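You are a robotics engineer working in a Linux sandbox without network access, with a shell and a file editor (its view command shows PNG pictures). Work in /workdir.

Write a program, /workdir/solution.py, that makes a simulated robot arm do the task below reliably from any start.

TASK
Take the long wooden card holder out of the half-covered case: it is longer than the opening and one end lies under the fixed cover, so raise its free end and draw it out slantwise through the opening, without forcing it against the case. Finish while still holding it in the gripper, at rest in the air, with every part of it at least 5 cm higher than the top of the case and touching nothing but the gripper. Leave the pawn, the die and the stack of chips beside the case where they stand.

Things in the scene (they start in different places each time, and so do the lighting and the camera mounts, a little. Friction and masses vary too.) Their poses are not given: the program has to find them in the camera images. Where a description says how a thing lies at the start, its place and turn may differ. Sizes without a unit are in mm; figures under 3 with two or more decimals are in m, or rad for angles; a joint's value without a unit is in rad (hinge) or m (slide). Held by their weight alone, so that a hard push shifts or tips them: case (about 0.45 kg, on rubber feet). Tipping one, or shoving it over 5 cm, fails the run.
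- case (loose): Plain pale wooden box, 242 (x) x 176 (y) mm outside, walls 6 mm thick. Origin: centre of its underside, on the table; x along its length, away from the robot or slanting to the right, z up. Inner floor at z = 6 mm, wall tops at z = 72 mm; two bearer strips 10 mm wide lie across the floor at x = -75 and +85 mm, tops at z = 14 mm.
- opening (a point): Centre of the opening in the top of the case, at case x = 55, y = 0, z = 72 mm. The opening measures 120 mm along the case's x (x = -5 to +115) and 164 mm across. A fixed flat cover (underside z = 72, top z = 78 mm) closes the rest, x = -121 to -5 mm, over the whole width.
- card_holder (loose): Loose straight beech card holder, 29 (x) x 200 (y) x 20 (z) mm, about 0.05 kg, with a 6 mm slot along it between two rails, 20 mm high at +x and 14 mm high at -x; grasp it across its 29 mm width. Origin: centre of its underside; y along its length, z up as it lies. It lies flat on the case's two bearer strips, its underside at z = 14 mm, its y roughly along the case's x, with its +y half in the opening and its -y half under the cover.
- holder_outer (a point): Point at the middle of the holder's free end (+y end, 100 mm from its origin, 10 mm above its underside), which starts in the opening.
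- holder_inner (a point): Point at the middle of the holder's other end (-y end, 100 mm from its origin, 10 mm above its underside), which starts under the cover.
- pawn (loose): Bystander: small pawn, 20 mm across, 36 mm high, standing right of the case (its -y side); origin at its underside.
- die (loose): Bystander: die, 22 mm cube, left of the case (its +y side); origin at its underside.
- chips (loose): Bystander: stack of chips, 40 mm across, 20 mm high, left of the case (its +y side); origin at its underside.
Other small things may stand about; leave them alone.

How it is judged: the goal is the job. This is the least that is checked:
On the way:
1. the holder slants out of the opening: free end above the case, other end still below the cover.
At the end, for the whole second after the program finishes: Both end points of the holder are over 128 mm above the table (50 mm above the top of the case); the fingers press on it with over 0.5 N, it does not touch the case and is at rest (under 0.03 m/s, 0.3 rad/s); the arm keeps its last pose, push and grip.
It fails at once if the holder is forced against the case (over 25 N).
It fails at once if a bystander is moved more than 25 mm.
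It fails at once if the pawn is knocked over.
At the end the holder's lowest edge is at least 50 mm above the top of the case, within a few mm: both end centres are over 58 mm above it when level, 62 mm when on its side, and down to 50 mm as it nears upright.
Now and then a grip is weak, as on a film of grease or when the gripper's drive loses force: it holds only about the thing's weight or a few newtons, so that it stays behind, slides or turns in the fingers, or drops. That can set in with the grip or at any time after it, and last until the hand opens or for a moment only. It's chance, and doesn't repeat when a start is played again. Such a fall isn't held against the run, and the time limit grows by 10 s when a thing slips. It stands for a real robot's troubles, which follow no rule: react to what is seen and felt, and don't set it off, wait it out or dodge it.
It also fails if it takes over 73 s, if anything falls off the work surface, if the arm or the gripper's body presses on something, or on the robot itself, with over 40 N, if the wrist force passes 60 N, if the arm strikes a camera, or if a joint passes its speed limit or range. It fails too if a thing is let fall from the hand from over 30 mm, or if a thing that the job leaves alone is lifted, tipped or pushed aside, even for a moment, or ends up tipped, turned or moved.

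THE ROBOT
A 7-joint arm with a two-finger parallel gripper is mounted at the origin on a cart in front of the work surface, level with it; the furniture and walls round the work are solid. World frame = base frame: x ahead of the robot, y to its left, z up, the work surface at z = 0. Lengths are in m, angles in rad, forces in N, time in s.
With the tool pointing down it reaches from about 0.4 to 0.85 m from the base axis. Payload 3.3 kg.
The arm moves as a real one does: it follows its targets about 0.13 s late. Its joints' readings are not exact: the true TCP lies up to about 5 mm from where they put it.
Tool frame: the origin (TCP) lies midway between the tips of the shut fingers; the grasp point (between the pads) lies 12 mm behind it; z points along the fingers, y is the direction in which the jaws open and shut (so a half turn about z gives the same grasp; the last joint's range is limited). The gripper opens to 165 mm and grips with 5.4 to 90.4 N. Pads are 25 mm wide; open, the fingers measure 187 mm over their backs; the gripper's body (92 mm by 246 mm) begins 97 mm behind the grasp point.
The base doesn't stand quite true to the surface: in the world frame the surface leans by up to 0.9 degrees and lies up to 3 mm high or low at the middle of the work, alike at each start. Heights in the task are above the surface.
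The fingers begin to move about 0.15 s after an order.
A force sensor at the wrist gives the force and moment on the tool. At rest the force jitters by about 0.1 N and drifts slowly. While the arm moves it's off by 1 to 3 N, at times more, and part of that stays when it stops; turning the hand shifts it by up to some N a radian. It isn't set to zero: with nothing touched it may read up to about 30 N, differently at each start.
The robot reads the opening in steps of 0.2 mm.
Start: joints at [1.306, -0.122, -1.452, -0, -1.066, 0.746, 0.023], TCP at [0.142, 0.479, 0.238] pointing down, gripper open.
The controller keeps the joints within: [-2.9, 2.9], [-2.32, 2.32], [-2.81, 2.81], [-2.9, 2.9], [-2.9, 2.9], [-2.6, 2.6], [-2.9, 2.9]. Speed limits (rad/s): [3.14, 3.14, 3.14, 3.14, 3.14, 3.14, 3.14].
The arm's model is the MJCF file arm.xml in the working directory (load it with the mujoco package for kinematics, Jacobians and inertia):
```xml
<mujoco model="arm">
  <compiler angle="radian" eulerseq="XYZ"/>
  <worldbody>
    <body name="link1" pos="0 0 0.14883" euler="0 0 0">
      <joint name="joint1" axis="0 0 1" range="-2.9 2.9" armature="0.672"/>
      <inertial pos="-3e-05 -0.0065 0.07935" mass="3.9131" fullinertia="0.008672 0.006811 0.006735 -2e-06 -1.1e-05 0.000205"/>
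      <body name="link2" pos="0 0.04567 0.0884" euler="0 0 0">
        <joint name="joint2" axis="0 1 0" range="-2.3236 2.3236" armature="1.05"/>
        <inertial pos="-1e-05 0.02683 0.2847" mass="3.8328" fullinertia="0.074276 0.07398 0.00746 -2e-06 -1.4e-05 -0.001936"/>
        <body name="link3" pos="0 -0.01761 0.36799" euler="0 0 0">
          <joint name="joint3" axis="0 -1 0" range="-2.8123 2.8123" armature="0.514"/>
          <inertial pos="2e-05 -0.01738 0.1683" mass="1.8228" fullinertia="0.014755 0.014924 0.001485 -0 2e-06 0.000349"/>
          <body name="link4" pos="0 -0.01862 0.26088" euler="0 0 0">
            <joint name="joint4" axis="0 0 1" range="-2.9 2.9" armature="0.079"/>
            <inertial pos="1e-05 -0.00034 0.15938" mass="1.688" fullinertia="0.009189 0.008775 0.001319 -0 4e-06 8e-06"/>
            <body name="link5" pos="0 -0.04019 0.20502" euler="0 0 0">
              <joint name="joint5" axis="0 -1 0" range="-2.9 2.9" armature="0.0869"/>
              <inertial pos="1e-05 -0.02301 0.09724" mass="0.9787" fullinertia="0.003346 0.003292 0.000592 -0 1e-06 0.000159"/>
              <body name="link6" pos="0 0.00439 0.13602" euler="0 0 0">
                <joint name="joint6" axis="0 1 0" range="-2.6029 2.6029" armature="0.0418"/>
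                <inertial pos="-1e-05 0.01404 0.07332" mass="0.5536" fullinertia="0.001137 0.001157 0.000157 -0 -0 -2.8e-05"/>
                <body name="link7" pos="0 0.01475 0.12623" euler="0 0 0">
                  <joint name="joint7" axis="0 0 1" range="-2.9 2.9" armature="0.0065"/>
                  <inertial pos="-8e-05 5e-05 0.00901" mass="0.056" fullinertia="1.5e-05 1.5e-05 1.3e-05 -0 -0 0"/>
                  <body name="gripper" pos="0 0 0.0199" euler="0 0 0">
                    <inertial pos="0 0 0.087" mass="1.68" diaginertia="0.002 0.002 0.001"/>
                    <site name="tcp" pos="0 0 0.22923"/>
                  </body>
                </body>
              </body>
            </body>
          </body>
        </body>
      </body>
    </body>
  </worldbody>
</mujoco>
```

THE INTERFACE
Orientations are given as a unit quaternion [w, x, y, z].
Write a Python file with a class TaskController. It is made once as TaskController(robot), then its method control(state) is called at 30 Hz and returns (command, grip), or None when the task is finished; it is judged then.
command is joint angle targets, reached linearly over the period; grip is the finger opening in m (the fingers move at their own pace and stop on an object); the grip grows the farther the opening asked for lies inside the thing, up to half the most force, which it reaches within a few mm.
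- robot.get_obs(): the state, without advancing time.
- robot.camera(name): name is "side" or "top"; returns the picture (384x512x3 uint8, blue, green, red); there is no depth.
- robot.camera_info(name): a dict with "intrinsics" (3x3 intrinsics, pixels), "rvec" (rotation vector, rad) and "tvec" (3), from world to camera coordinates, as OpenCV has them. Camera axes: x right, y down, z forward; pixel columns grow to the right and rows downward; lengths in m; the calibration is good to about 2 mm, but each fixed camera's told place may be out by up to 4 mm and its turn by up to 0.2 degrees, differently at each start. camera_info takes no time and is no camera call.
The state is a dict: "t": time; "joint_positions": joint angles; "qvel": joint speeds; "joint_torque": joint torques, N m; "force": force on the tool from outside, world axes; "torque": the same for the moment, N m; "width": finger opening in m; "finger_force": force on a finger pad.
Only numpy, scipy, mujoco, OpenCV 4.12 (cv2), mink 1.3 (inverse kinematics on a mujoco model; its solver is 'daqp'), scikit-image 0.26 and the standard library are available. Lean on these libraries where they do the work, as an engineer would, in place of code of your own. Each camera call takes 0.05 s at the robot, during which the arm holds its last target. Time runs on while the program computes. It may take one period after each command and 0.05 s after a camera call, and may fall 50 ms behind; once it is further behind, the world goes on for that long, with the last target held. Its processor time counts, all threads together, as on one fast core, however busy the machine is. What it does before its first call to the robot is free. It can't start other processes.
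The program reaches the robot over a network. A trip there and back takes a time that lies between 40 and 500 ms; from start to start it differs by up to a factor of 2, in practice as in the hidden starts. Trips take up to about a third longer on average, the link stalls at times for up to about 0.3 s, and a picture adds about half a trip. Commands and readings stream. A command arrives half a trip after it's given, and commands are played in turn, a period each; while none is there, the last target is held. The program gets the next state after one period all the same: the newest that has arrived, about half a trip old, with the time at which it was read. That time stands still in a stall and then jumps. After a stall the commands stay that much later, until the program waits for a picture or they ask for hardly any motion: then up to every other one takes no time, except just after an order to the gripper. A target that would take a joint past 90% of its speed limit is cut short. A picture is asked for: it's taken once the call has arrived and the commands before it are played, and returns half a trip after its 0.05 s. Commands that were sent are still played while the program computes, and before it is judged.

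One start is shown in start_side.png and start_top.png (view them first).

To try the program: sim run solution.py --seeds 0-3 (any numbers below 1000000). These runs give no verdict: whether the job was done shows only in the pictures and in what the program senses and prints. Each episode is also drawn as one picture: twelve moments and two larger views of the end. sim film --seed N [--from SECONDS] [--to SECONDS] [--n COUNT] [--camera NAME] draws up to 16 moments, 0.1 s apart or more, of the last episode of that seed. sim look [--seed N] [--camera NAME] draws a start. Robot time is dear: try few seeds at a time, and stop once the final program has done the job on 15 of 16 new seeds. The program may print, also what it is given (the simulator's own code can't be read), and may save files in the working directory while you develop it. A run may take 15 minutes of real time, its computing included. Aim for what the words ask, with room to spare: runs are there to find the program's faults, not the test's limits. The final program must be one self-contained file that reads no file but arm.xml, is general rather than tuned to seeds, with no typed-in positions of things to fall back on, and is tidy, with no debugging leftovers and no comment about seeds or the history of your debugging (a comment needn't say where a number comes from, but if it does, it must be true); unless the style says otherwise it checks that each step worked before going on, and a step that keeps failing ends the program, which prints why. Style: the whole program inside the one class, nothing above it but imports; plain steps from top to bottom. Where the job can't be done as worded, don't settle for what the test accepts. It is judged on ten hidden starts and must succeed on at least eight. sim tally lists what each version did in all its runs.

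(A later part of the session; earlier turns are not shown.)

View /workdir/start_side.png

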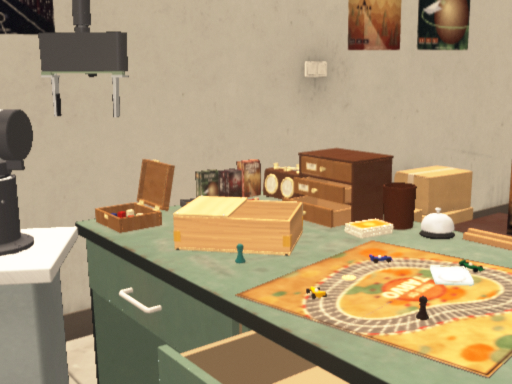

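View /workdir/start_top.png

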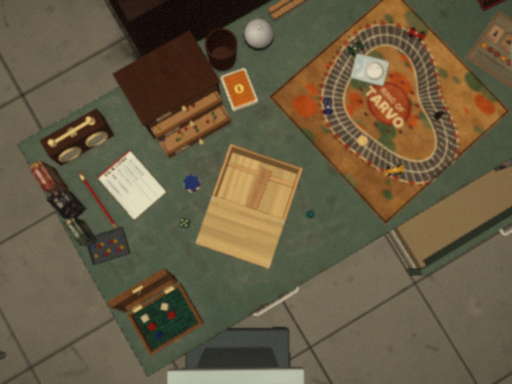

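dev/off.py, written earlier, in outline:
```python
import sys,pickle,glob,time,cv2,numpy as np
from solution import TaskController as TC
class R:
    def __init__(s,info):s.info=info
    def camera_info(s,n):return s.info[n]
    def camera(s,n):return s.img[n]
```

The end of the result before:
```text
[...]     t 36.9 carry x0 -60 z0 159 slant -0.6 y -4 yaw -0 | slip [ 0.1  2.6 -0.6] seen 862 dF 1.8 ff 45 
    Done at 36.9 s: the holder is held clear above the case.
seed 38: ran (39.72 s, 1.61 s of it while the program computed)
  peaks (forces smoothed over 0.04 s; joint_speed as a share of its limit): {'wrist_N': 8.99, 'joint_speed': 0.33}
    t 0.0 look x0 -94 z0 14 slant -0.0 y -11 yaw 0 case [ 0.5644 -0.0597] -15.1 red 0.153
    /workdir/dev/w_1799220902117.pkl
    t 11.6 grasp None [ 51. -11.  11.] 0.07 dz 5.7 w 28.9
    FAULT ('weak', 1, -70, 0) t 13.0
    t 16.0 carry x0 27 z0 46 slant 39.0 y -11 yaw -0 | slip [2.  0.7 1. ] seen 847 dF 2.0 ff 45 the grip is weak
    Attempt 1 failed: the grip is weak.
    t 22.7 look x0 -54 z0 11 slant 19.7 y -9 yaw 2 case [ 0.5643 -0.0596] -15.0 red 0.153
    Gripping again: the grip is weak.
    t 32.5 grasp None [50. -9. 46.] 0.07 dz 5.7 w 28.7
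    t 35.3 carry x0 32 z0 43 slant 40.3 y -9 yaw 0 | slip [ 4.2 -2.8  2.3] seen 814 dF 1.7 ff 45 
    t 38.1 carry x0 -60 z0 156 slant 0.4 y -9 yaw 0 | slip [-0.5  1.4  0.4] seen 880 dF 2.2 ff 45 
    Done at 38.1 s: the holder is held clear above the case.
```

```bash
cd /workdir; sed -n 1,345p solution.py; awk 'length>120' solution.py; python -m pyflakes solution.py 2>&1 | head
```

```text
import cv2
import mink
import mujoco
import numpy as np
from scipy.ndimage import map_coordinates
from scipy.optimize import differential_evolution, minimize
from scipy.spatial.transform import Rotation, Slerp


class TaskController:
    """Draws the card holder slantwise out of the half-covered case and holds it up.

    Poses are 4x4 matrices in the case's frame unless a name says otherwise. The holder's own
    frame sits at its centre, with x along its length and z up. Each step is a generator that
    yields one command per period and returns None if it worked, or else what went wrong.
    """

    RATE = 30
    ATTEMPTS = 5

    # The case and the holder, in m.
    HALF_LENGTH, HALF_WIDTH, WALL = 0.121, 0.088, 0.006
    FLOOR, BEARER_TOP, RIM, COVER_TOP = 0.006, 0.014, 0.072, 0.078
    COVER_EDGE, BEARERS = -0.005, (-0.075, 0.085)
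    HOLDER_HALF = np.array([0.100, 0.0145, 0.010])
    GOAL_HEIGHT = COVER_TOP + 0.050

    # Stations of the holder: x and z of its inner end's lower edge in m, and its slant in degrees.
    DRAW = [(-0.098, 0.022, 3), (-0.089, 0.019, 14.5), (-0.081, 0.019, 17.5),
            (-0.055, 0.022, 21), (-0.015, 0.030, 28), (0.024, 0.046, 38)]
    CLEAR_HEIGHT = 0.105  # reached before it moves back, so that a drooping end misses the cover
    HELD_UP = (-0.060, 0.155, 0)  # over the case, where it would land on the cover and the far wall
    REST_FLAT, REST_LEANING, REST_ON_TOP = (-0.100, 0.017, 0), (-0.048, 0.010, 23.5), (-0.060, 0.083, -2)
    REST_STEEP = (0.022, 0.008, 36)

    # Grasps, best first: depth of the fingertips below the holder's centre, opening, margin to the case.
    GRASPS = [(0.013, 0.070, 0.010), (0.013, 0.056, 0.006), (0.007, 0.070, 0.010),
              (0.007, 0.056, 0.006), (0.013, 0.044, 0.003), (0.007, 0.044, 0.003)]

    HAND_TILT = (-35, 42)  # range of the hand's slant, degrees
    FORCE_LIMIT = 10.0  # change of the wrist force that stops a move, N
    FIRM_GRIP = 36.0  # least finger force of a sound grip, N

    def __init__(self, robot):
        cv2.setNumThreads(1)
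        self.robot = robot
        model = mujoco.MjModel.from_xml_path("arm.xml")
        self.arm = mink.Configuration(model)
        self.tool_task = mink.FrameTask("tcp", "site", 1.0, 0.3, lm_damping=1e-3)
        self.posture_task = mink.PostureTask(model, cost=1e-2)
        self.joint_limits = [mink.ConfigurationLimit(model)]
        self.patches, self.patch_normals = self.holder_surface()
        self.lenses = {}
        for name in ("top", "side"):
            info = robot.camera_info(name)
            rotation = cv2.Rodrigues(np.array(info["rvec"], float))[0]
            self.lenses[name] = np.array(info["intrinsics"]) @ np.c_[rotation, info["tvec"]]
        self.untouched = True  # the holder still lies flat in the case, as it starts
        self.background = None  # pictures taken while it did
        self.holder_redness = None  # how much redder than the cover it looks in this light
        self.case = None  # pose of the case in the world
        self.height_error = None  # how much higher the arm finds the case than the cameras do
        self.hand = None  # pose the tool was last sent to
        self.in_hand = None  # pose of the holder in the tool's frame
        self.seen_in_hand = False
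        self.held_width = None  # opening of the fingers while they hold it
        self.steps = self.job()

    def control(self, state):
        self.state = state
        return next(self.steps, None)

    # ------------------------------------------------------------------ the job

    def job(self):
        self.q = home = np.array(self.state["joint_positions"])
        self.grip = self.state["width"]
        for attempt in range(1, self.ATTEMPTS + 1):
            pictures = {name: self.picture(name) for name in ("top", "side")}
            problem = self.find_case(pictures)
            if not problem:
                problem = self.find_holder(pictures)
            if not problem:
                problem = self.choose_grasp()
            if not problem:
                problem = yield from self.reach_over()
            if not problem:
                problem = yield from self.grasp()
                if not problem:
                    problem = yield from self.take_out()
                    if problem and self.seen_in_hand and not self.grip_problem():
                        print(f"Going on from where the holder is now: {problem}.")
                        problem = yield from self.take_out()
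                if not problem:
                    print(f"Done at {self.state['t']:.1f} s: the holder is held clear above the case.")
                    return
                yield from self.let_go(home)
            print(f"Attempt {attempt} failed: {problem}.")
        print(f"Giving up after {self.ATTEMPTS} attempts.")

    def find_case(self, pictures):
        """Finds the case from above, then lines the side camera up with it."""
        green, red = pictures["top"][..., 1], pictures["top"][..., 2]

        # Coarsely: a pale rectangle of the right size, in a plan view at the height of the rim.
        pale = ((red > 0.97 * green) & (green > 1.25 * np.median(green))).astype(np.float32)
        cell = 0.005
        xs, ys = np.arange(0.2, 0.95, cell), np.arange(-0.5, 0.5, cell)
        plan = self.sample(pale, self.project("top", self.grid(xs, ys, self.RIM))).reshape(len(xs), -1)
        span = np.arange(-34, 35) * cell
        matches = []
        for yaw in np.radians(np.arange(-100, 60, 4)):
            x, y, _ = self.apply(self.pose(yaw=-yaw), self.grid(span, span, 0)).T
            beyond = np.maximum(abs(x) - self.HALF_LENGTH, abs(y) - self.HALF_WIDTH).reshape(len(span), -1)
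            inside, around = beyond < 0, (beyond > 0) & (beyond < 0.02)
            kernel = inside / inside.sum() - around / around.sum()
            match = cv2.filter2D(plan, -1, kernel, borderType=cv2.BORDER_CONSTANT)
            i, j = np.unravel_index(match.argmax(), match.shape)
            matches.append((match[i, j], xs[i], ys[j], yaw))
        quality, *guess = max(matches)
        if quality < 0.5:
            return "the case is not to be seen"

        # Finely: its outline, wood against the table.
        wood = np.clip(red - green, -15, 25)
        outlines = np.stack([self.outline(self.HALF_LENGTH, grow) for grow in (-0.003, 0.003)])

        def mismatch(p):
            inner, outer = self.sample(wood, self.project("top", self.apply(self.pose(*p[:2], yaw=p[2]), outlines)))
            return (outer - inner).mean()

        simplex = guess + np.vstack([np.zeros(3), np.diag([0.004, 0.004, 0.03])])
        x, y, yaw = minimize(mismatch, guess, method="Nelder-Mead", options={"initial_simplex": simplex}).x
        self.case = self.pose(x, y, yaw=yaw)

        if self.untouched:
            self.background = pictures
        self.lenses["side"][:2] += np.outer(self.cover_shift(pictures["side"]), self.lenses["side"][2])
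        return None

    def find_holder(self, pictures):
        """Finds where the holder rests: as it starts, or wherever a slip has left it."""
        evidence = {"top": self.top_evidence(pictures["top"]), "side": self.side_evidence(pictures["side"])}

        # The largest patch of its colour that is wider than a wall gives its line in plan.
        disc = cv2.getStructuringElement(cv2.MORPH_ELLIPSE, (7, 7))
        mask = cv2.morphologyEx((evidence["top"] > 0).astype(np.uint8), cv2.MORPH_OPEN, disc)
        count, labels, stats, _ = cv2.connectedComponentsWithStats(mask)
        if count < 2:
            return "the holder is not to be seen"
        rows, columns = np.nonzero(labels == 1 + stats[1:, cv2.CC_STAT_AREA].argmax())
        plane = self.lenses["top"] @ self.case @ self.pose(z=0.05)
        spots = cv2.perspectiveTransform(np.c_[columns, rows][None].astype(float), np.linalg.inv(plane[:, [0, 1, 3]]))
        dx, dy, x0, y0 = cv2.fitLine(spots[0], cv2.DIST_L2, 0, 0.001, 0.001).ravel()
        line = self.pose(x0, y0, yaw=np.arctan2(dy * np.sign(dx), abs(dx)))

        # Of the poses near that line that touch a support, take the best seen, preferring low ones.
        def resting(p):
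            along, across, yaw, slant, under_cover = p
            return self.settle(line @ self.pose(along, across, yaw=yaw, slant=slant), under_cover > 0.5)

        def cost(p):
            poses = resting(p)
            return 1500 * poses[:, 2, 3] - sum(self.overlap(poses, name, evidence[name]) for name in evidence)

        slants = np.zeros(1) if self.untouched else np.linspace(-1.1, 1.1, 63)
        bounds = [(-0.09, 0.09), (-0.012, 0.012), (-0.15, 0.15), (slants[0] - 0.01, slants[-1] + 0.01), (0, 1)]
        starts = self.grid(np.linspace(-0.08, 0.08, 27), 0, 0, slants, (0.25, 0.75))
        holder = resting(self.search(cost, bounds, starts))
        if self.overlap(holder, "top", evidence["top"])[0] < 150:
            return "nothing of the holder's shape is to be seen"
        self.holder = holder[0]
        return None

    def choose_grasp(self):
        """Takes the grasp nearest the holder's middle that keeps the hand clear of the case."""
        slant = self.station_of(self.holder)[2]
        upright = np.radians(np.clip(slant, -25, 25) - slant)
        pointing_down = np.diag([-1.0, 1.0, -1.0, 1.0])
        for depth, opening, margin in self.GRASPS:
            reach = np.linspace(-1, 1, 15)
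            fingers = self.grid(reach * (0.0125 + margin), reach * (opening / 2 + 0.011 + margin),
                                np.linspace(-0.109, 0, 12))
            body = self.grid(reach * (0.046 + margin), reach * (0.123 + margin), -0.109 + margin)
            for along in sorted(np.arange(-0.075, 0.076, 0.005), key=abs):
                grasp = self.holder @ self.pose(along, slant=upright) @ self.pose(z=-depth) @ pointing_down
                points = self.apply(grasp, np.vstack([fingers, body]))
                clear = np.all(points[:, 2] > self.height_at(points) + 0.002)
                room_to_tilt = grasp[0, 3] > self.COVER_EDGE + 0.052 or not self.down_in_case(self.holder)
                if clear and room_to_tilt:
                    self.grasp_pose, self.opening = grasp, opening
                    return None
        return "there is no room for the fingers round the holder"

    def reach_over(self):
        """Swings the open hand to a pose high above the grasp."""
        above = self.raised_to(self.grasp_pose, 0.22)
        goal = self.to_world(above)
        q = self.q.copy()
        q[0] = np.arctan2(goal[1, 3], goal[0, 3])
        for _ in range(20):
            q = self.solve(goal, q)
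        if np.abs(self.tool_in_world(q) - goal).max() > 0.003:
            return "the holder is out of reach"
        self.grip = self.opening
        yield from self.swing(q)
        self.hand = above
        return None

    def grasp(self):
        """Lowers the fingers round the holder and shuts them."""
        if np.linalg.norm(self.cover_shift(self.picture("side"))) > 2.5:
            return "the case has moved since it was found"
        yield from self.hold(0.2)
        self.untouched = False
        problem = yield from self.move([self.raised_to(self.grasp_pose, self.grasp_pose[2, 3] + 0.035)], 0.14)
        if not problem and self.height_error is None:
            problem = yield from self.touch_floor()
        elif not problem:
            problem = yield from self.move([self.grasp_pose], 0.03)
        if problem:
            return problem
        yield from self.hold(0.2)
        yield from self.shut_fingers()
        if self.grip_problem():
            print("Gripping again: the grip is weak.")
            yield from self.open_fingers()
            yield from self.shut_fingers()
        if not 0.013 < self.state["width"] < 0.032:  # it may lie on its side
            return f"the fingers shut to {self.state['width'] * 1000:.0f} mm, which is not the holder's width"
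        if self.grip_problem():
            return self.grip_problem()
        self.held_width = self.state["width"]
        self.in_hand = np.linalg.inv(self.hand) @ self.holder
        return None

    def touch_floor(self):
        """Feels for the case's floor beside the holder, to learn its height as the arm reckons it."""
        problem = yield from self.move([self.raised_to(self.hand, self.FLOOR + 0.014)], 0.03)
        if problem:
            return problem
        yield from self.hold(0.7)
        unloaded = self.state["force"][2]
        while self.state["force"][2] - unloaded < 2.5:
            if self.hand[2, 3] < self.FLOOR - 0.014:
                return "the fingers did not find the case's floor"
            yield self.send(self.pose(z=-0.004 / self.RATE) @ self.hand)
        self.height_error = self.sensed_hand()[2, 3] - self.FLOOR
        self.hand = self.pose(z=-self.height_error) @ self.hand
        yield from self.move([self.grasp_pose], 0.03, guarded=False)
        yield from self.hold(1.5, until=lambda: self.sensed_hand()[2, 3] > self.FLOOR + 0.003)
        return None

    def take_out(self):
        """Draws the holder slantwise out of the opening, if it is down in the case, and holds it up."""
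        if self.down_in_case(self.holder):
            x, z, slant = self.station_of(self.holder)
            lift = 0.007 + (max(self.BEARER_TOP - z, 0) if slant < 10 else 0)
            ahead = [s for s in self.DRAW[:-1] if s[2] > slant + 2 and (slant < 10 or s[0] > x - 0.025)]
            path = [self.pose(z=lift) @ self.holder] + [self.at_station(s) for s in ahead + self.DRAW[-1:]]
            problem = yield from self.carry(path, 0.07)
            if problem:
                return problem

        rise = max(self.CLEAR_HEIGHT - self.lowest_edge(self.holder), 0.0)
        problem = yield from self.carry([self.pose(z=rise) @ self.holder, self.at_station(self.HELD_UP)], 0.11)
        if not problem and self.lowest_edge(self.holder) < self.GOAL_HEIGHT + 0.010:
            return "the holder hangs too low"
        return problem

    def let_go(self, home):
        """Sets the holder down if it is still in the fingers, and clears the cameras' view."""
        if self.held_width and self.state["width"] > 0.005:
            x, z, slant = self.station_of(self.holder)
            if self.slant_in_hand() + self.HAND_TILT[0] > self.REST_LEANING[2]:
                stations = [(*self.REST_STEEP[:2], slant), self.REST_STEEP]
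            elif slant < -10 or (z > self.RIM and x < self.COVER_EDGE - 0.005):
                stations = [self.REST_ON_TOP]
            elif z > self.DRAW[-1][1]:
                stations = [self.DRAW[-1], self.REST_LEANING]
            elif x > self.DRAW[2][0]:
                stations = [self.REST_LEANING]
            else:
                stations = [s for s in self.DRAW[::-1] if s[2] < slant] + [self.REST_FLAT]
            self.held_width = None
            yield from self.move([self.at_station(s) @ np.linalg.inv(self.in_hand) for s in stations], 0.05)
            yield from self.hold(0.2)
        self.held_width = None
        yield from self.open_fingers()
        yield from self.move([self.raised_to(self.hand, 0.24)], 0.16, guarded=False)
        yield from self.swing(home)
        yield from self.hold(0.2)

    def carry(self, path, speed):
        """Moves the holder along a path, then checks by sight and feel that it has not slipped."""
        problem = yield from self.move([holder @ np.linalg.inv(self.in_hand) for holder in path], speed)
        yield from self.hold(0.3)
        evidence = self.side_evidence(self.picture("side"))
        body = self.apply(self.case @ self.hand, self.grid((-0.06, 0.06), (-0.123, 0.123), (-0.2, -0.095)))
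        cv2.fillConvexPoly(evidence, cv2.convexHull(self.project("side", body).round().astype(np.int32)), 0)

        pivot = self.hand @ self.pose(z=-0.012)
        pivot[:3, :3] = (self.hand @ self.in_hand)[:3, :3]
        from_pivot = np.linalg.inv(pivot) @ self.hand @ self.in_hand

        def slipped(p):
            slide, sink, turn = p
            return pivot @ self.pose(slant=turn) @ self.pose(slide, z=sink) @ from_pivot

        def cost(p):
            return [400, 400, 40] @ np.abs(p) - self.overlap(slipped(p), "side", evidence)

        bounds = [(-0.07, 0.07), (-0.02, 0.04), (-1.7, 1.7)]
        starts = self.grid(np.linspace(-0.06, 0.06, 11), (-0.01, 0, 0.01, 0.025), np.linspace(-1.6, 1.6, 33))
        slip = self.search(cost, bounds, starts)
        self.seen_in_hand = self.overlap(slipped(slip), "side", evidence)[0] > 300
        if self.seen_in_hand:
            holder = slipped(slip)[0]
            if self.station_of(holder)[2] < -60:  # it hangs, so its lower end now counts as the inner one
                holder = holder @ self.pose(slant=np.pi)
            self.in_hand = np.linalg.inv(self.hand) @ holder
        self.holder = self.hand @ self.in_hand
        yield from self.hold(0.1)

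        slide, _, turn = slip[:, 0]
        problem = problem or self.grip_problem()
        if not problem and not self.seen_in_hand:
            return "the holder is not to be seen in the fingers"
        if not problem and (abs(slide) > 0.012 or abs(turn) > np.radians(6)):
            return f"the holder slid {slide * 1000:.0f} mm and turned {np.degrees(turn):.0f} degrees in the fingers"
        return problem

    def holder_lost(self):
        return self.held_width is not None and abs(self.state["width"] - self.held_width) > 0.003

    def grip_problem(self):
        if self.holder_lost():
            return "the holder slipped from between the pads"
        if self.state["finger_force"] < self.FIRM_GRIP:
            return "the grip is weak"
        return None

    # ------------------------------------------------------------------ moving the arm

    def move(self, path, speed, guarded=True):
```

```bash
cd /workdir; python - <<'E'
s=open('solution.py').read()
def rep(a,b):
    global s
    assert s.count(a)==1,a
    s=s.replace(a,b)
def between(a,b,new):
    global s
    i=s.index(a);j=s.index(b,i);s=s[:i]+new+s[j:]
between("        for attempt in range(1","    def find_case",'''        for number in range(1, self.ATTEMPTS + 1):
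            problem = yield from self.attempt()
            if not problem:
                print(f"Done at {self.state['t']:.1f} s: the holder is held clear above the case, "
                      f"its lowest edge {(self.lowest_edge(self.holder) - self.COVER_TOP) * 1000:.0f} mm over it.")
                return
            print(f"Attempt {number} failed: {problem}.")
            if self.hand is not None:
                yield from self.let_go(home)
        print(f"Giving up after {self.ATTEMPTS} attempts.")

    def attempt(self):
        pictures = {name: self.picture(name) for name in ("top", "side")}
        problem = self.find_case(pictures) or self.find_holder(pictures) or self.choose_grasp()
        if problem:
            return problem
        problem = yield from self.reach_over()
        if problem:
            return problem
        problem = yield from self.grasp()
        if problem:
            return problem
        problem = yield from self.take_out()
        if problem and self.seen_in_hand and not self.grip_problem():
            print(f"Going on from where the holder is now: {problem}.")
            problem = yield from self.take_out()
        return problem

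''')
rep('''        yield from self.swing(home)
''','''        yield from self.swing(home)
        self.hand = None
''')
rep('''        self.hand = None  # pose the tool was last sent to
''','''        self.holder = None  # pose of the holder when last seen
        self.grasp_pose = self.opening = None  # the chosen grasp
        self.hand = None  # pose the tool was last sent to; None while the arm is at home
''')
rep('''Each step is a generator that
    yields one command per period and returns None if it worked, or else what went wrong.''','''A step returns None if it worked,
    or else what went wrong. Steps that move the robot are generators of one command per period.''')
open('solution.py','w').write(s)
E
sim run solution.py --seeds 100-107 | grep -v "printed"
```

```text
seed 100: ran (20.72 s, 0.41 s of it while the program computed)
  peaks (forces smoothed over 0.04 s; joint_speed as a share of its limit): {'wrist_N': 9.69, 'joint_speed': 0.32}
    Done at 19.1 s: the holder is held clear above the case, its lowest edge 76 mm over it.
seed 101: ran (20.24 s, 0.51 s of it while the program computed)
  peaks (forces smoothed over 0.04 s; joint_speed as a share of its limit): {'wrist_N': 9.56, 'joint_speed': 0.32}
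    Done at 18.6 s: the holder is held clear above the case, its lowest edge 77 mm over it.
seed 102: ran (20.39 s, 0.42 s of it while the program computed)
  peaks (forces smoothed over 0.04 s; joint_speed as a share of its limit): {'wrist_N': 9.46, 'joint_speed': 0.32}
    Done at 18.8 s: the holder is held clear above the case, its lowest edge 77 mm over it.
seed 103: ran (20.31 s, 0.43 s of it while the program computed)
  peaks (forces smoothed over 0.04 s; joint_speed as a share of its limit): {'wrist_N': 8.95, 'joint_speed': 0.32}
    Done at 18.7 s: the holder is held clear above the case, its lowest edge 78 mm over it.
seed 104: ran (20.42 s, 0.59 s of it while the program computed)
  peaks (forces smoothed over 0.04 s; joint_speed as a share of its limit): {'wrist_N': 9.07, 'joint_speed': 0.32}
    Done at 18.8 s: the holder is held clear above the case, its lowest edge 73 mm over it.
seed 105: ran (22.07 s, 0.52 s of it while the program computed)
  peaks (forces smoothed over 0.04 s; joint_speed as a share of its limit): {'wrist_N': 10.95, 'joint_speed': 0.32}
    Done at 20.3 s: the holder is held clear above the case, its lowest edge 76 mm over it.
seed 106: ran (21.72 s, 0.42 s of it while the program computed)
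  peaks (forces smoothed over 0.04 s; joint_speed as a share of its limit): {'wrist_N': 11.27, 'joint_speed': 0.32}
    Done at 20.0 s: the holder is held clear above the case, its lowest edge 75 mm over it.
seed 107: ran (21.0 s, 0.41 s of it while the program computed)
  peaks (forces smoothed over 0.04 s; joint_speed as a share of its limit): {'wrist_N': 9.67, 'joint_speed': 0.32}
    Done at 19.3 s: the holder is held clear above the case, its lowest edge 74 mm over it.
seed 100 drawn, picture: /workdir/pics/film_68_100.png
seed 101 drawn, picture: /workdir/pics/film_68_101.png
seed 102 drawn, picture: /workdir/pics/film_68_102.png
seed 103 drawn, picture: /workdir/pics/film_68_103.png
seed 104 drawn, picture: /workdir/pics/film_68_104.png
seed 105 drawn, picture: /workdir/pics/film_68_105.png
seed 106 drawn, picture: /workdir/pics/film_68_106.png
seed 107 drawn, picture: /workdir/pics/film_68_107.png
8 run
```

```bash
cd /workdir; sim run solution.py --seeds 108-115 | grep -v "printed\|drawn"; python - <<'E'
import cv2,glob,numpy as np
for name,seeds in(('t',range(100,108)),('s',range(108,116))):
    O=[]
    for s in seeds:
        im=cv2.imread(sorted(glob.glob('pics/film_*_%d.png'%s))[-1])
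        a=cv2.resize(im[60:180,80:230],(400,320),interpolation=cv2.INTER_CUBIC)
        b=cv2.resize(im[795:1035,760:1060],(400,320),interpolation=cv2.INTER_CUBIC)
        o=cv2.convertScaleAbs(np.hstack([a,b]),alpha=1.7);cv2.putText(o,str(s),(5,25),0,.8,(0,0,255),2);O.append(o)
    cv2.imwrite('dev/%s.png'%name,np.vstack([np.hstack(O[i:i+2]) for i in range(0,8,2)]))
E
```

View /workdir/dev/t.png

View /workdir/dev/s.png

```text
seed 108: ran (20.07 s, 0.5 s of it while the program computed)
  peaks (forces smoothed over 0.04 s; joint_speed as a share of its limit): {'wrist_N': 8.36, 'joint_speed': 0.32}
    Done at 18.5 s: the holder is held clear above the case, its lowest edge 74 mm over it.
seed 109: ran (20.37 s, 0.59 s of it while the program computed)
  peaks (forces smoothed over 0.04 s; joint_speed as a share of its limit): {'wrist_N': 8.34, 'joint_speed': 0.32}
    Done at 18.8 s: the holder is held clear above the case, its lowest edge 77 mm over it.
seed 110: ran (21.52 s, 0.47 s of it while the program computed)
  peaks (forces smoothed over 0.04 s; joint_speed as a share of its limit): {'wrist_N': 10.24, 'joint_speed': 0.32}
    Done at 19.8 s: the holder is held clear above the case, its lowest edge 72 mm over it.
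seed 111: ran (21.07 s, 0.49 s of it while the program computed)
  peaks (forces smoothed over 0.04 s; joint_speed as a share of its limit): {'wrist_N': 9.65, 'joint_speed': 0.32}
    Done at 19.4 s: the holder is held clear above the case, its lowest edge 78 mm over it.
seed 112: ran (19.94 s, 0.4 s of it while the program computed)
  peaks (forces smoothed over 0.04 s; joint_speed as a share of its limit): {'wrist_N': 8.4, 'joint_speed': 0.32}
    Done at 18.4 s: the holder is held clear above the case, its lowest edge 79 mm over it.
seed 113: ran (20.26 s, 0.48 s of it while the program computed)
  peaks (forces smoothed over 0.04 s; joint_speed as a share of its limit): {'wrist_N': 9.09, 'joint_speed': 0.32}
    Done at 18.7 s: the holder is held clear above the case, its lowest edge 79 mm over it.
seed 114: ran (22.15 s, 0.42 s of it while the program computed)
  peaks (forces smoothed over 0.04 s; joint_speed as a share of its limit): {'wrist_N': 11.34, 'joint_speed': 0.32}
    Done at 20.3 s: the holder is held clear above the case, its lowest edge 72 mm over it.
seed 115: ran (21.69 s, 0.42 s of it while the program computed)
  peaks (forces smoothed over 0.04 s; joint_speed as a share of its limit): {'wrist_N': 10.36, 'joint_speed': 0.32}
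    Done at 20.0 s: the holder is held clear above the case, its lowest edge 74 mm over it.
8 run
```

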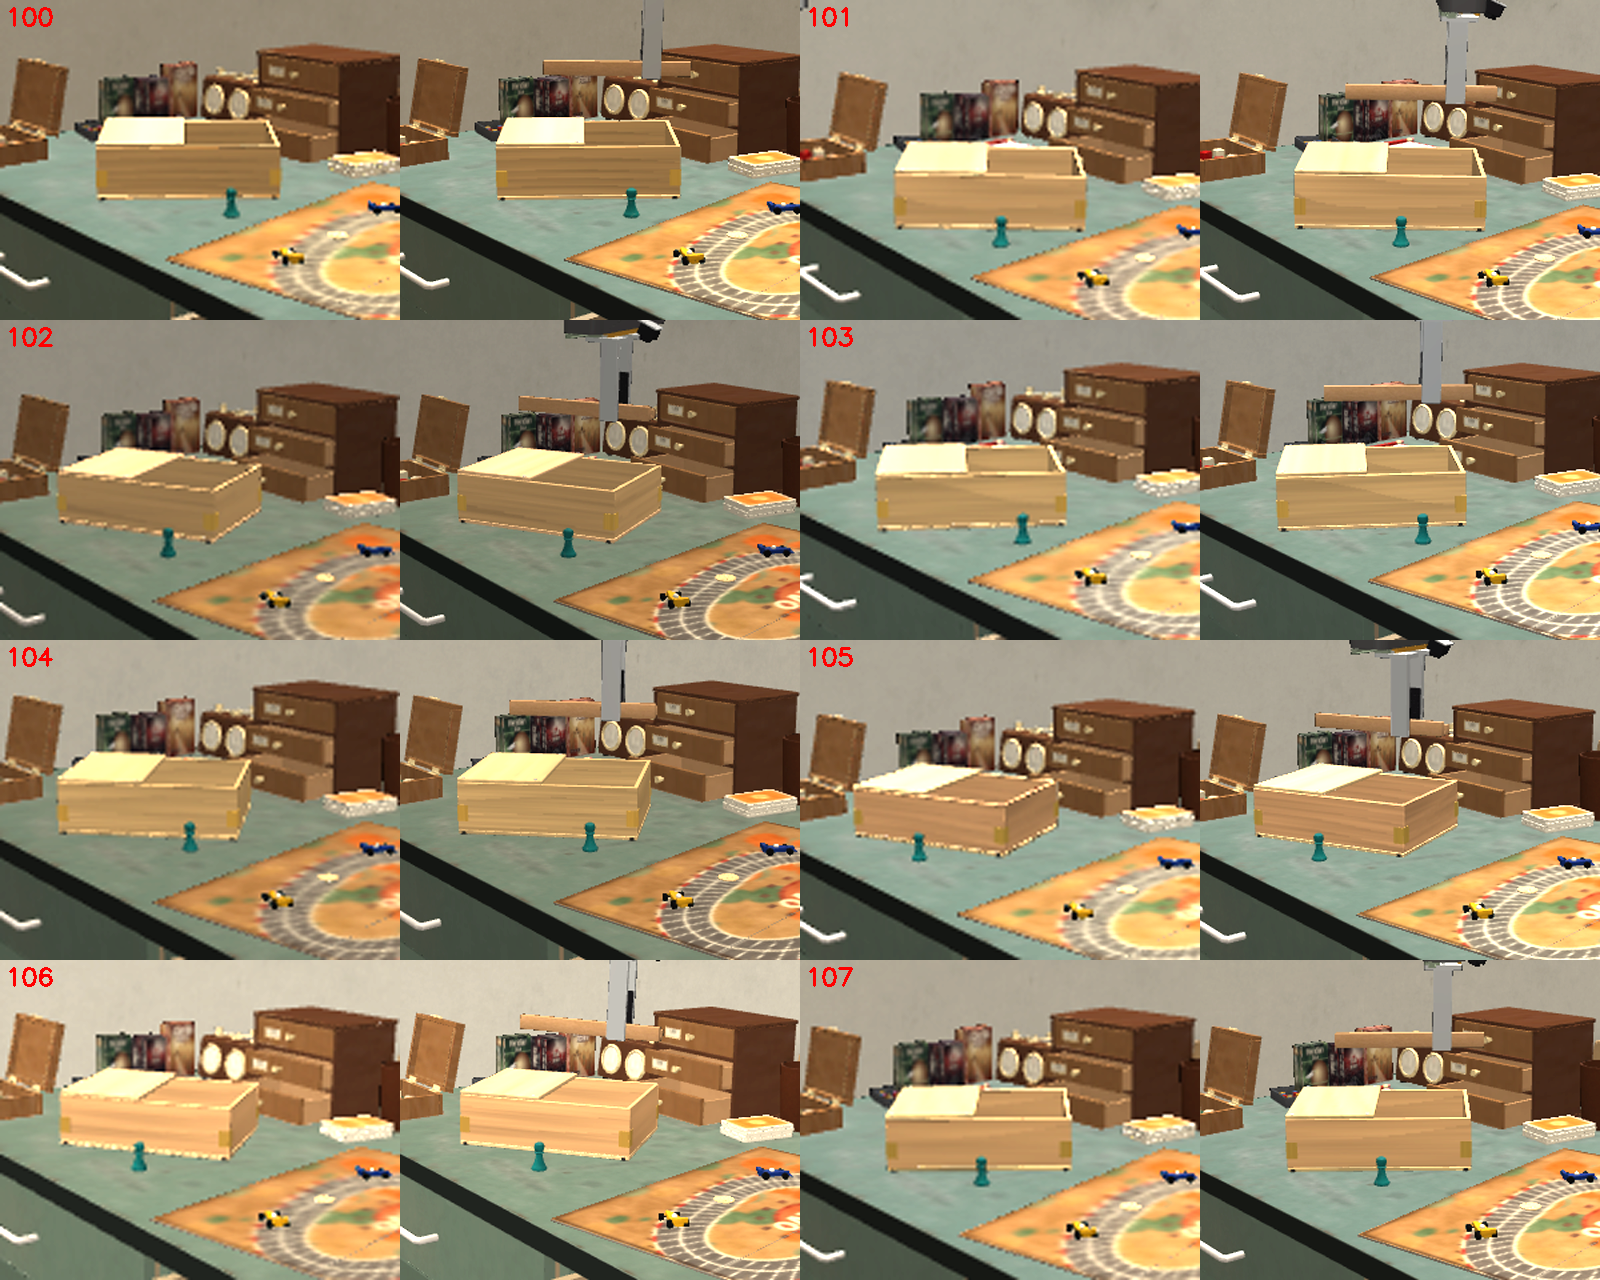

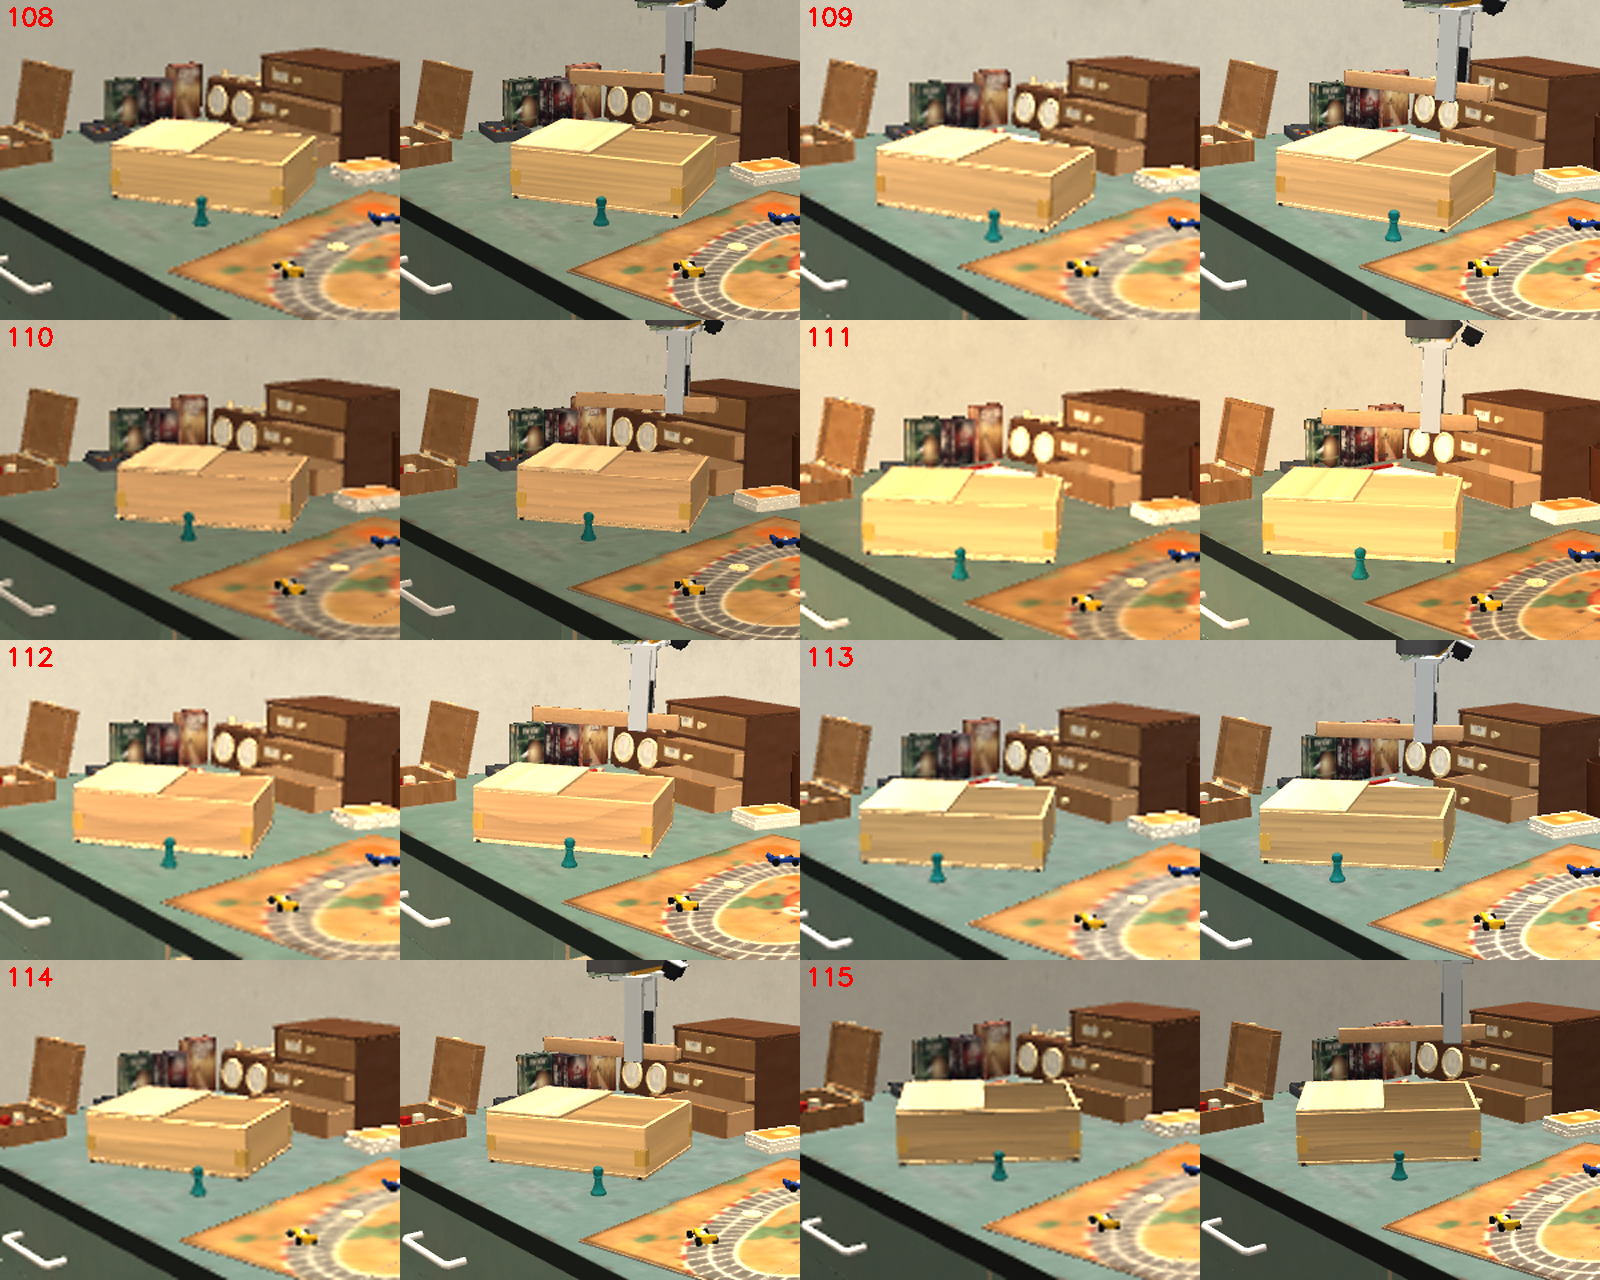

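```bash
cd /workdir; cat > dev/stub.py <<'E'
import sys;sys.path.insert(0,'dev')
from off import *
d=pickle.load(open(sorted(glob.glob('dev/cap_*.pkl'))[0],'rb'));r=R({n:d[n+'_info'] for n in('top','side')});r.img={n:d[n][0] for n in('top','side')}
c=TC(r);k=TC(r);st=dict(d['obs']);n=0;vmax=0
while (o:=c.control(st)) is not None:
    q,g=o;vmax=max(vmax,np.abs(q-st['joint_positions']).max()*30);z=k.tool_in_world(q)[2,3];n+=1
    st=dict(st,t=n/30,joint_positions=q,width=max(g,.029),finger_force=45.*(g<.029),force=np.array([0,0,max(0,.011-z)*3000]))
print(n/30,'s, max joint speed',round(vmax,2))
E
python dev/stub.py; sim tally | tail -8; head -9 solution.py; grep -n "seed\|open(" solution.py; rm -rf __pycache__
```

```text
Attempt 1 failed: the holder is not to be seen in the fingers.
Attempt 2 failed: the holder is not to be seen in the fingers.
Attempt 3 failed: the holder is not to be seen in the fingers.
Attempt 4 failed: the holder is not to be seen in the fingers.
Attempt 5 failed: the holder is not to be seen in the fingers.
Giving up after 5 attempts.
77.93333333333334 s, max joint speed 1.03
version 16, dev/f_b.py: 1 runs, on seeds 31; peak wrist force 40 N, highest fall 7 mm, largest shift of a thing to be left alone 0 mm
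version 17, dev/f_a.py: 1 runs, on seeds 32; peak wrist force 9 N, highest fall 0 mm, largest shift of a thing to be left alone 0 mm
version 18, dev/f_b.py: 1 runs, on seeds 33; peak wrist force 30 N, highest fall 57 mm, largest shift of a thing to be left alone 0 mm
version 19, dev/logged.py: 12 runs, on seeds 40-51; peak wrist force 11 N, highest fall 0 mm, largest shift of a thing to be left alone 0 mm
version 20, dev/f_a.py: 1 runs, on seeds 41; peak wrist force 16 N, highest fall 4 mm, largest shift of a thing to be left alone 0 mm
version 21, dev/f_b.py: 1 runs, on seeds 35; peak wrist force 10 N, highest fall 1 mm, largest shift of a thing to be left alone 0 mm
version 22, dev/f_b.py: 4 runs, on seeds 36-38,41; peak wrist force 19 N, highest fall 4 mm, largest shift of a thing to be left alone 0 mm
version 23, solution.py as it stands: 16 runs, on seeds 100-115; peak wrist force 11 N, highest fall 0 mm, largest shift of a thing to be left alone 0 mm
import cv2
import mink
import mujoco
import numpy as np
from scipy.ndimage import map_coordinates
from scipy.optimize import differential_evolution, minimize
from scipy.spatial.transform import Rotation, Slerp


510:                                        vectorized=True, updating="deferred", seed=0)
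```

```bash
cd /workdir; sim tally
```

```text
versions 1-11: 35 runs
version 12, dev/f_c.py: 1 runs, on seeds 27; peak wrist force 12 N, highest fall 54 mm, largest shift of a thing to be left alone 0 mm
version 13, dev/f_d.py: 1 runs, on seeds 28; peak wrist force 10 N, highest fall 36 mm, largest shift of a thing to be left alone 0 mm
version 14, dev/f_e.py: 1 runs, on seeds 29; peak wrist force 11 N, highest fall 14 mm, largest shift of a thing to be left alone 0 mm
version 15, dev/f_a.py: 1 runs, on seeds 30; peak wrist force 22 N, highest fall 2 mm, largest shift of a thing to be left alone 0 mm
version 16, dev/f_b.py: 1 runs, on seeds 31; peak wrist force 40 N, highest fall 7 mm, largest shift of a thing to be left alone 0 mm
version 17, dev/f_a.py: 1 runs, on seeds 32; peak wrist force 9 N, highest fall 0 mm, largest shift of a thing to be left alone 0 mm
version 18, dev/f_b.py: 1 runs, on seeds 33; peak wrist force 30 N, highest fall 57 mm, largest shift of a thing to be left alone 0 mm
version 19, dev/logged.py: 12 runs, on seeds 40-51; peak wrist force 11 N, highest fall 0 mm, largest shift of a thing to be left alone 0 mm
version 20, dev/f_a.py: 1 runs, on seeds 41; peak wrist force 16 N, highest fall 4 mm, largest shift of a thing to be left alone 0 mm
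version 21, dev/f_b.py: 1 runs, on seeds 35; peak wrist force 10 N, highest fall 1 mm, largest shift of a thing to be left alone 0 mm
version 22, dev/f_b.py: 4 runs, on seeds 36-38,41; peak wrist force 19 N, highest fall 4 mm, largest shift of a thing to be left alone 0 mm
version 23, solution.py as it stands: 16 runs, on seeds 100-115; peak wrist force 11 N, highest fall 0 mm, largest shift of a thing to be left alone 0 mm
```

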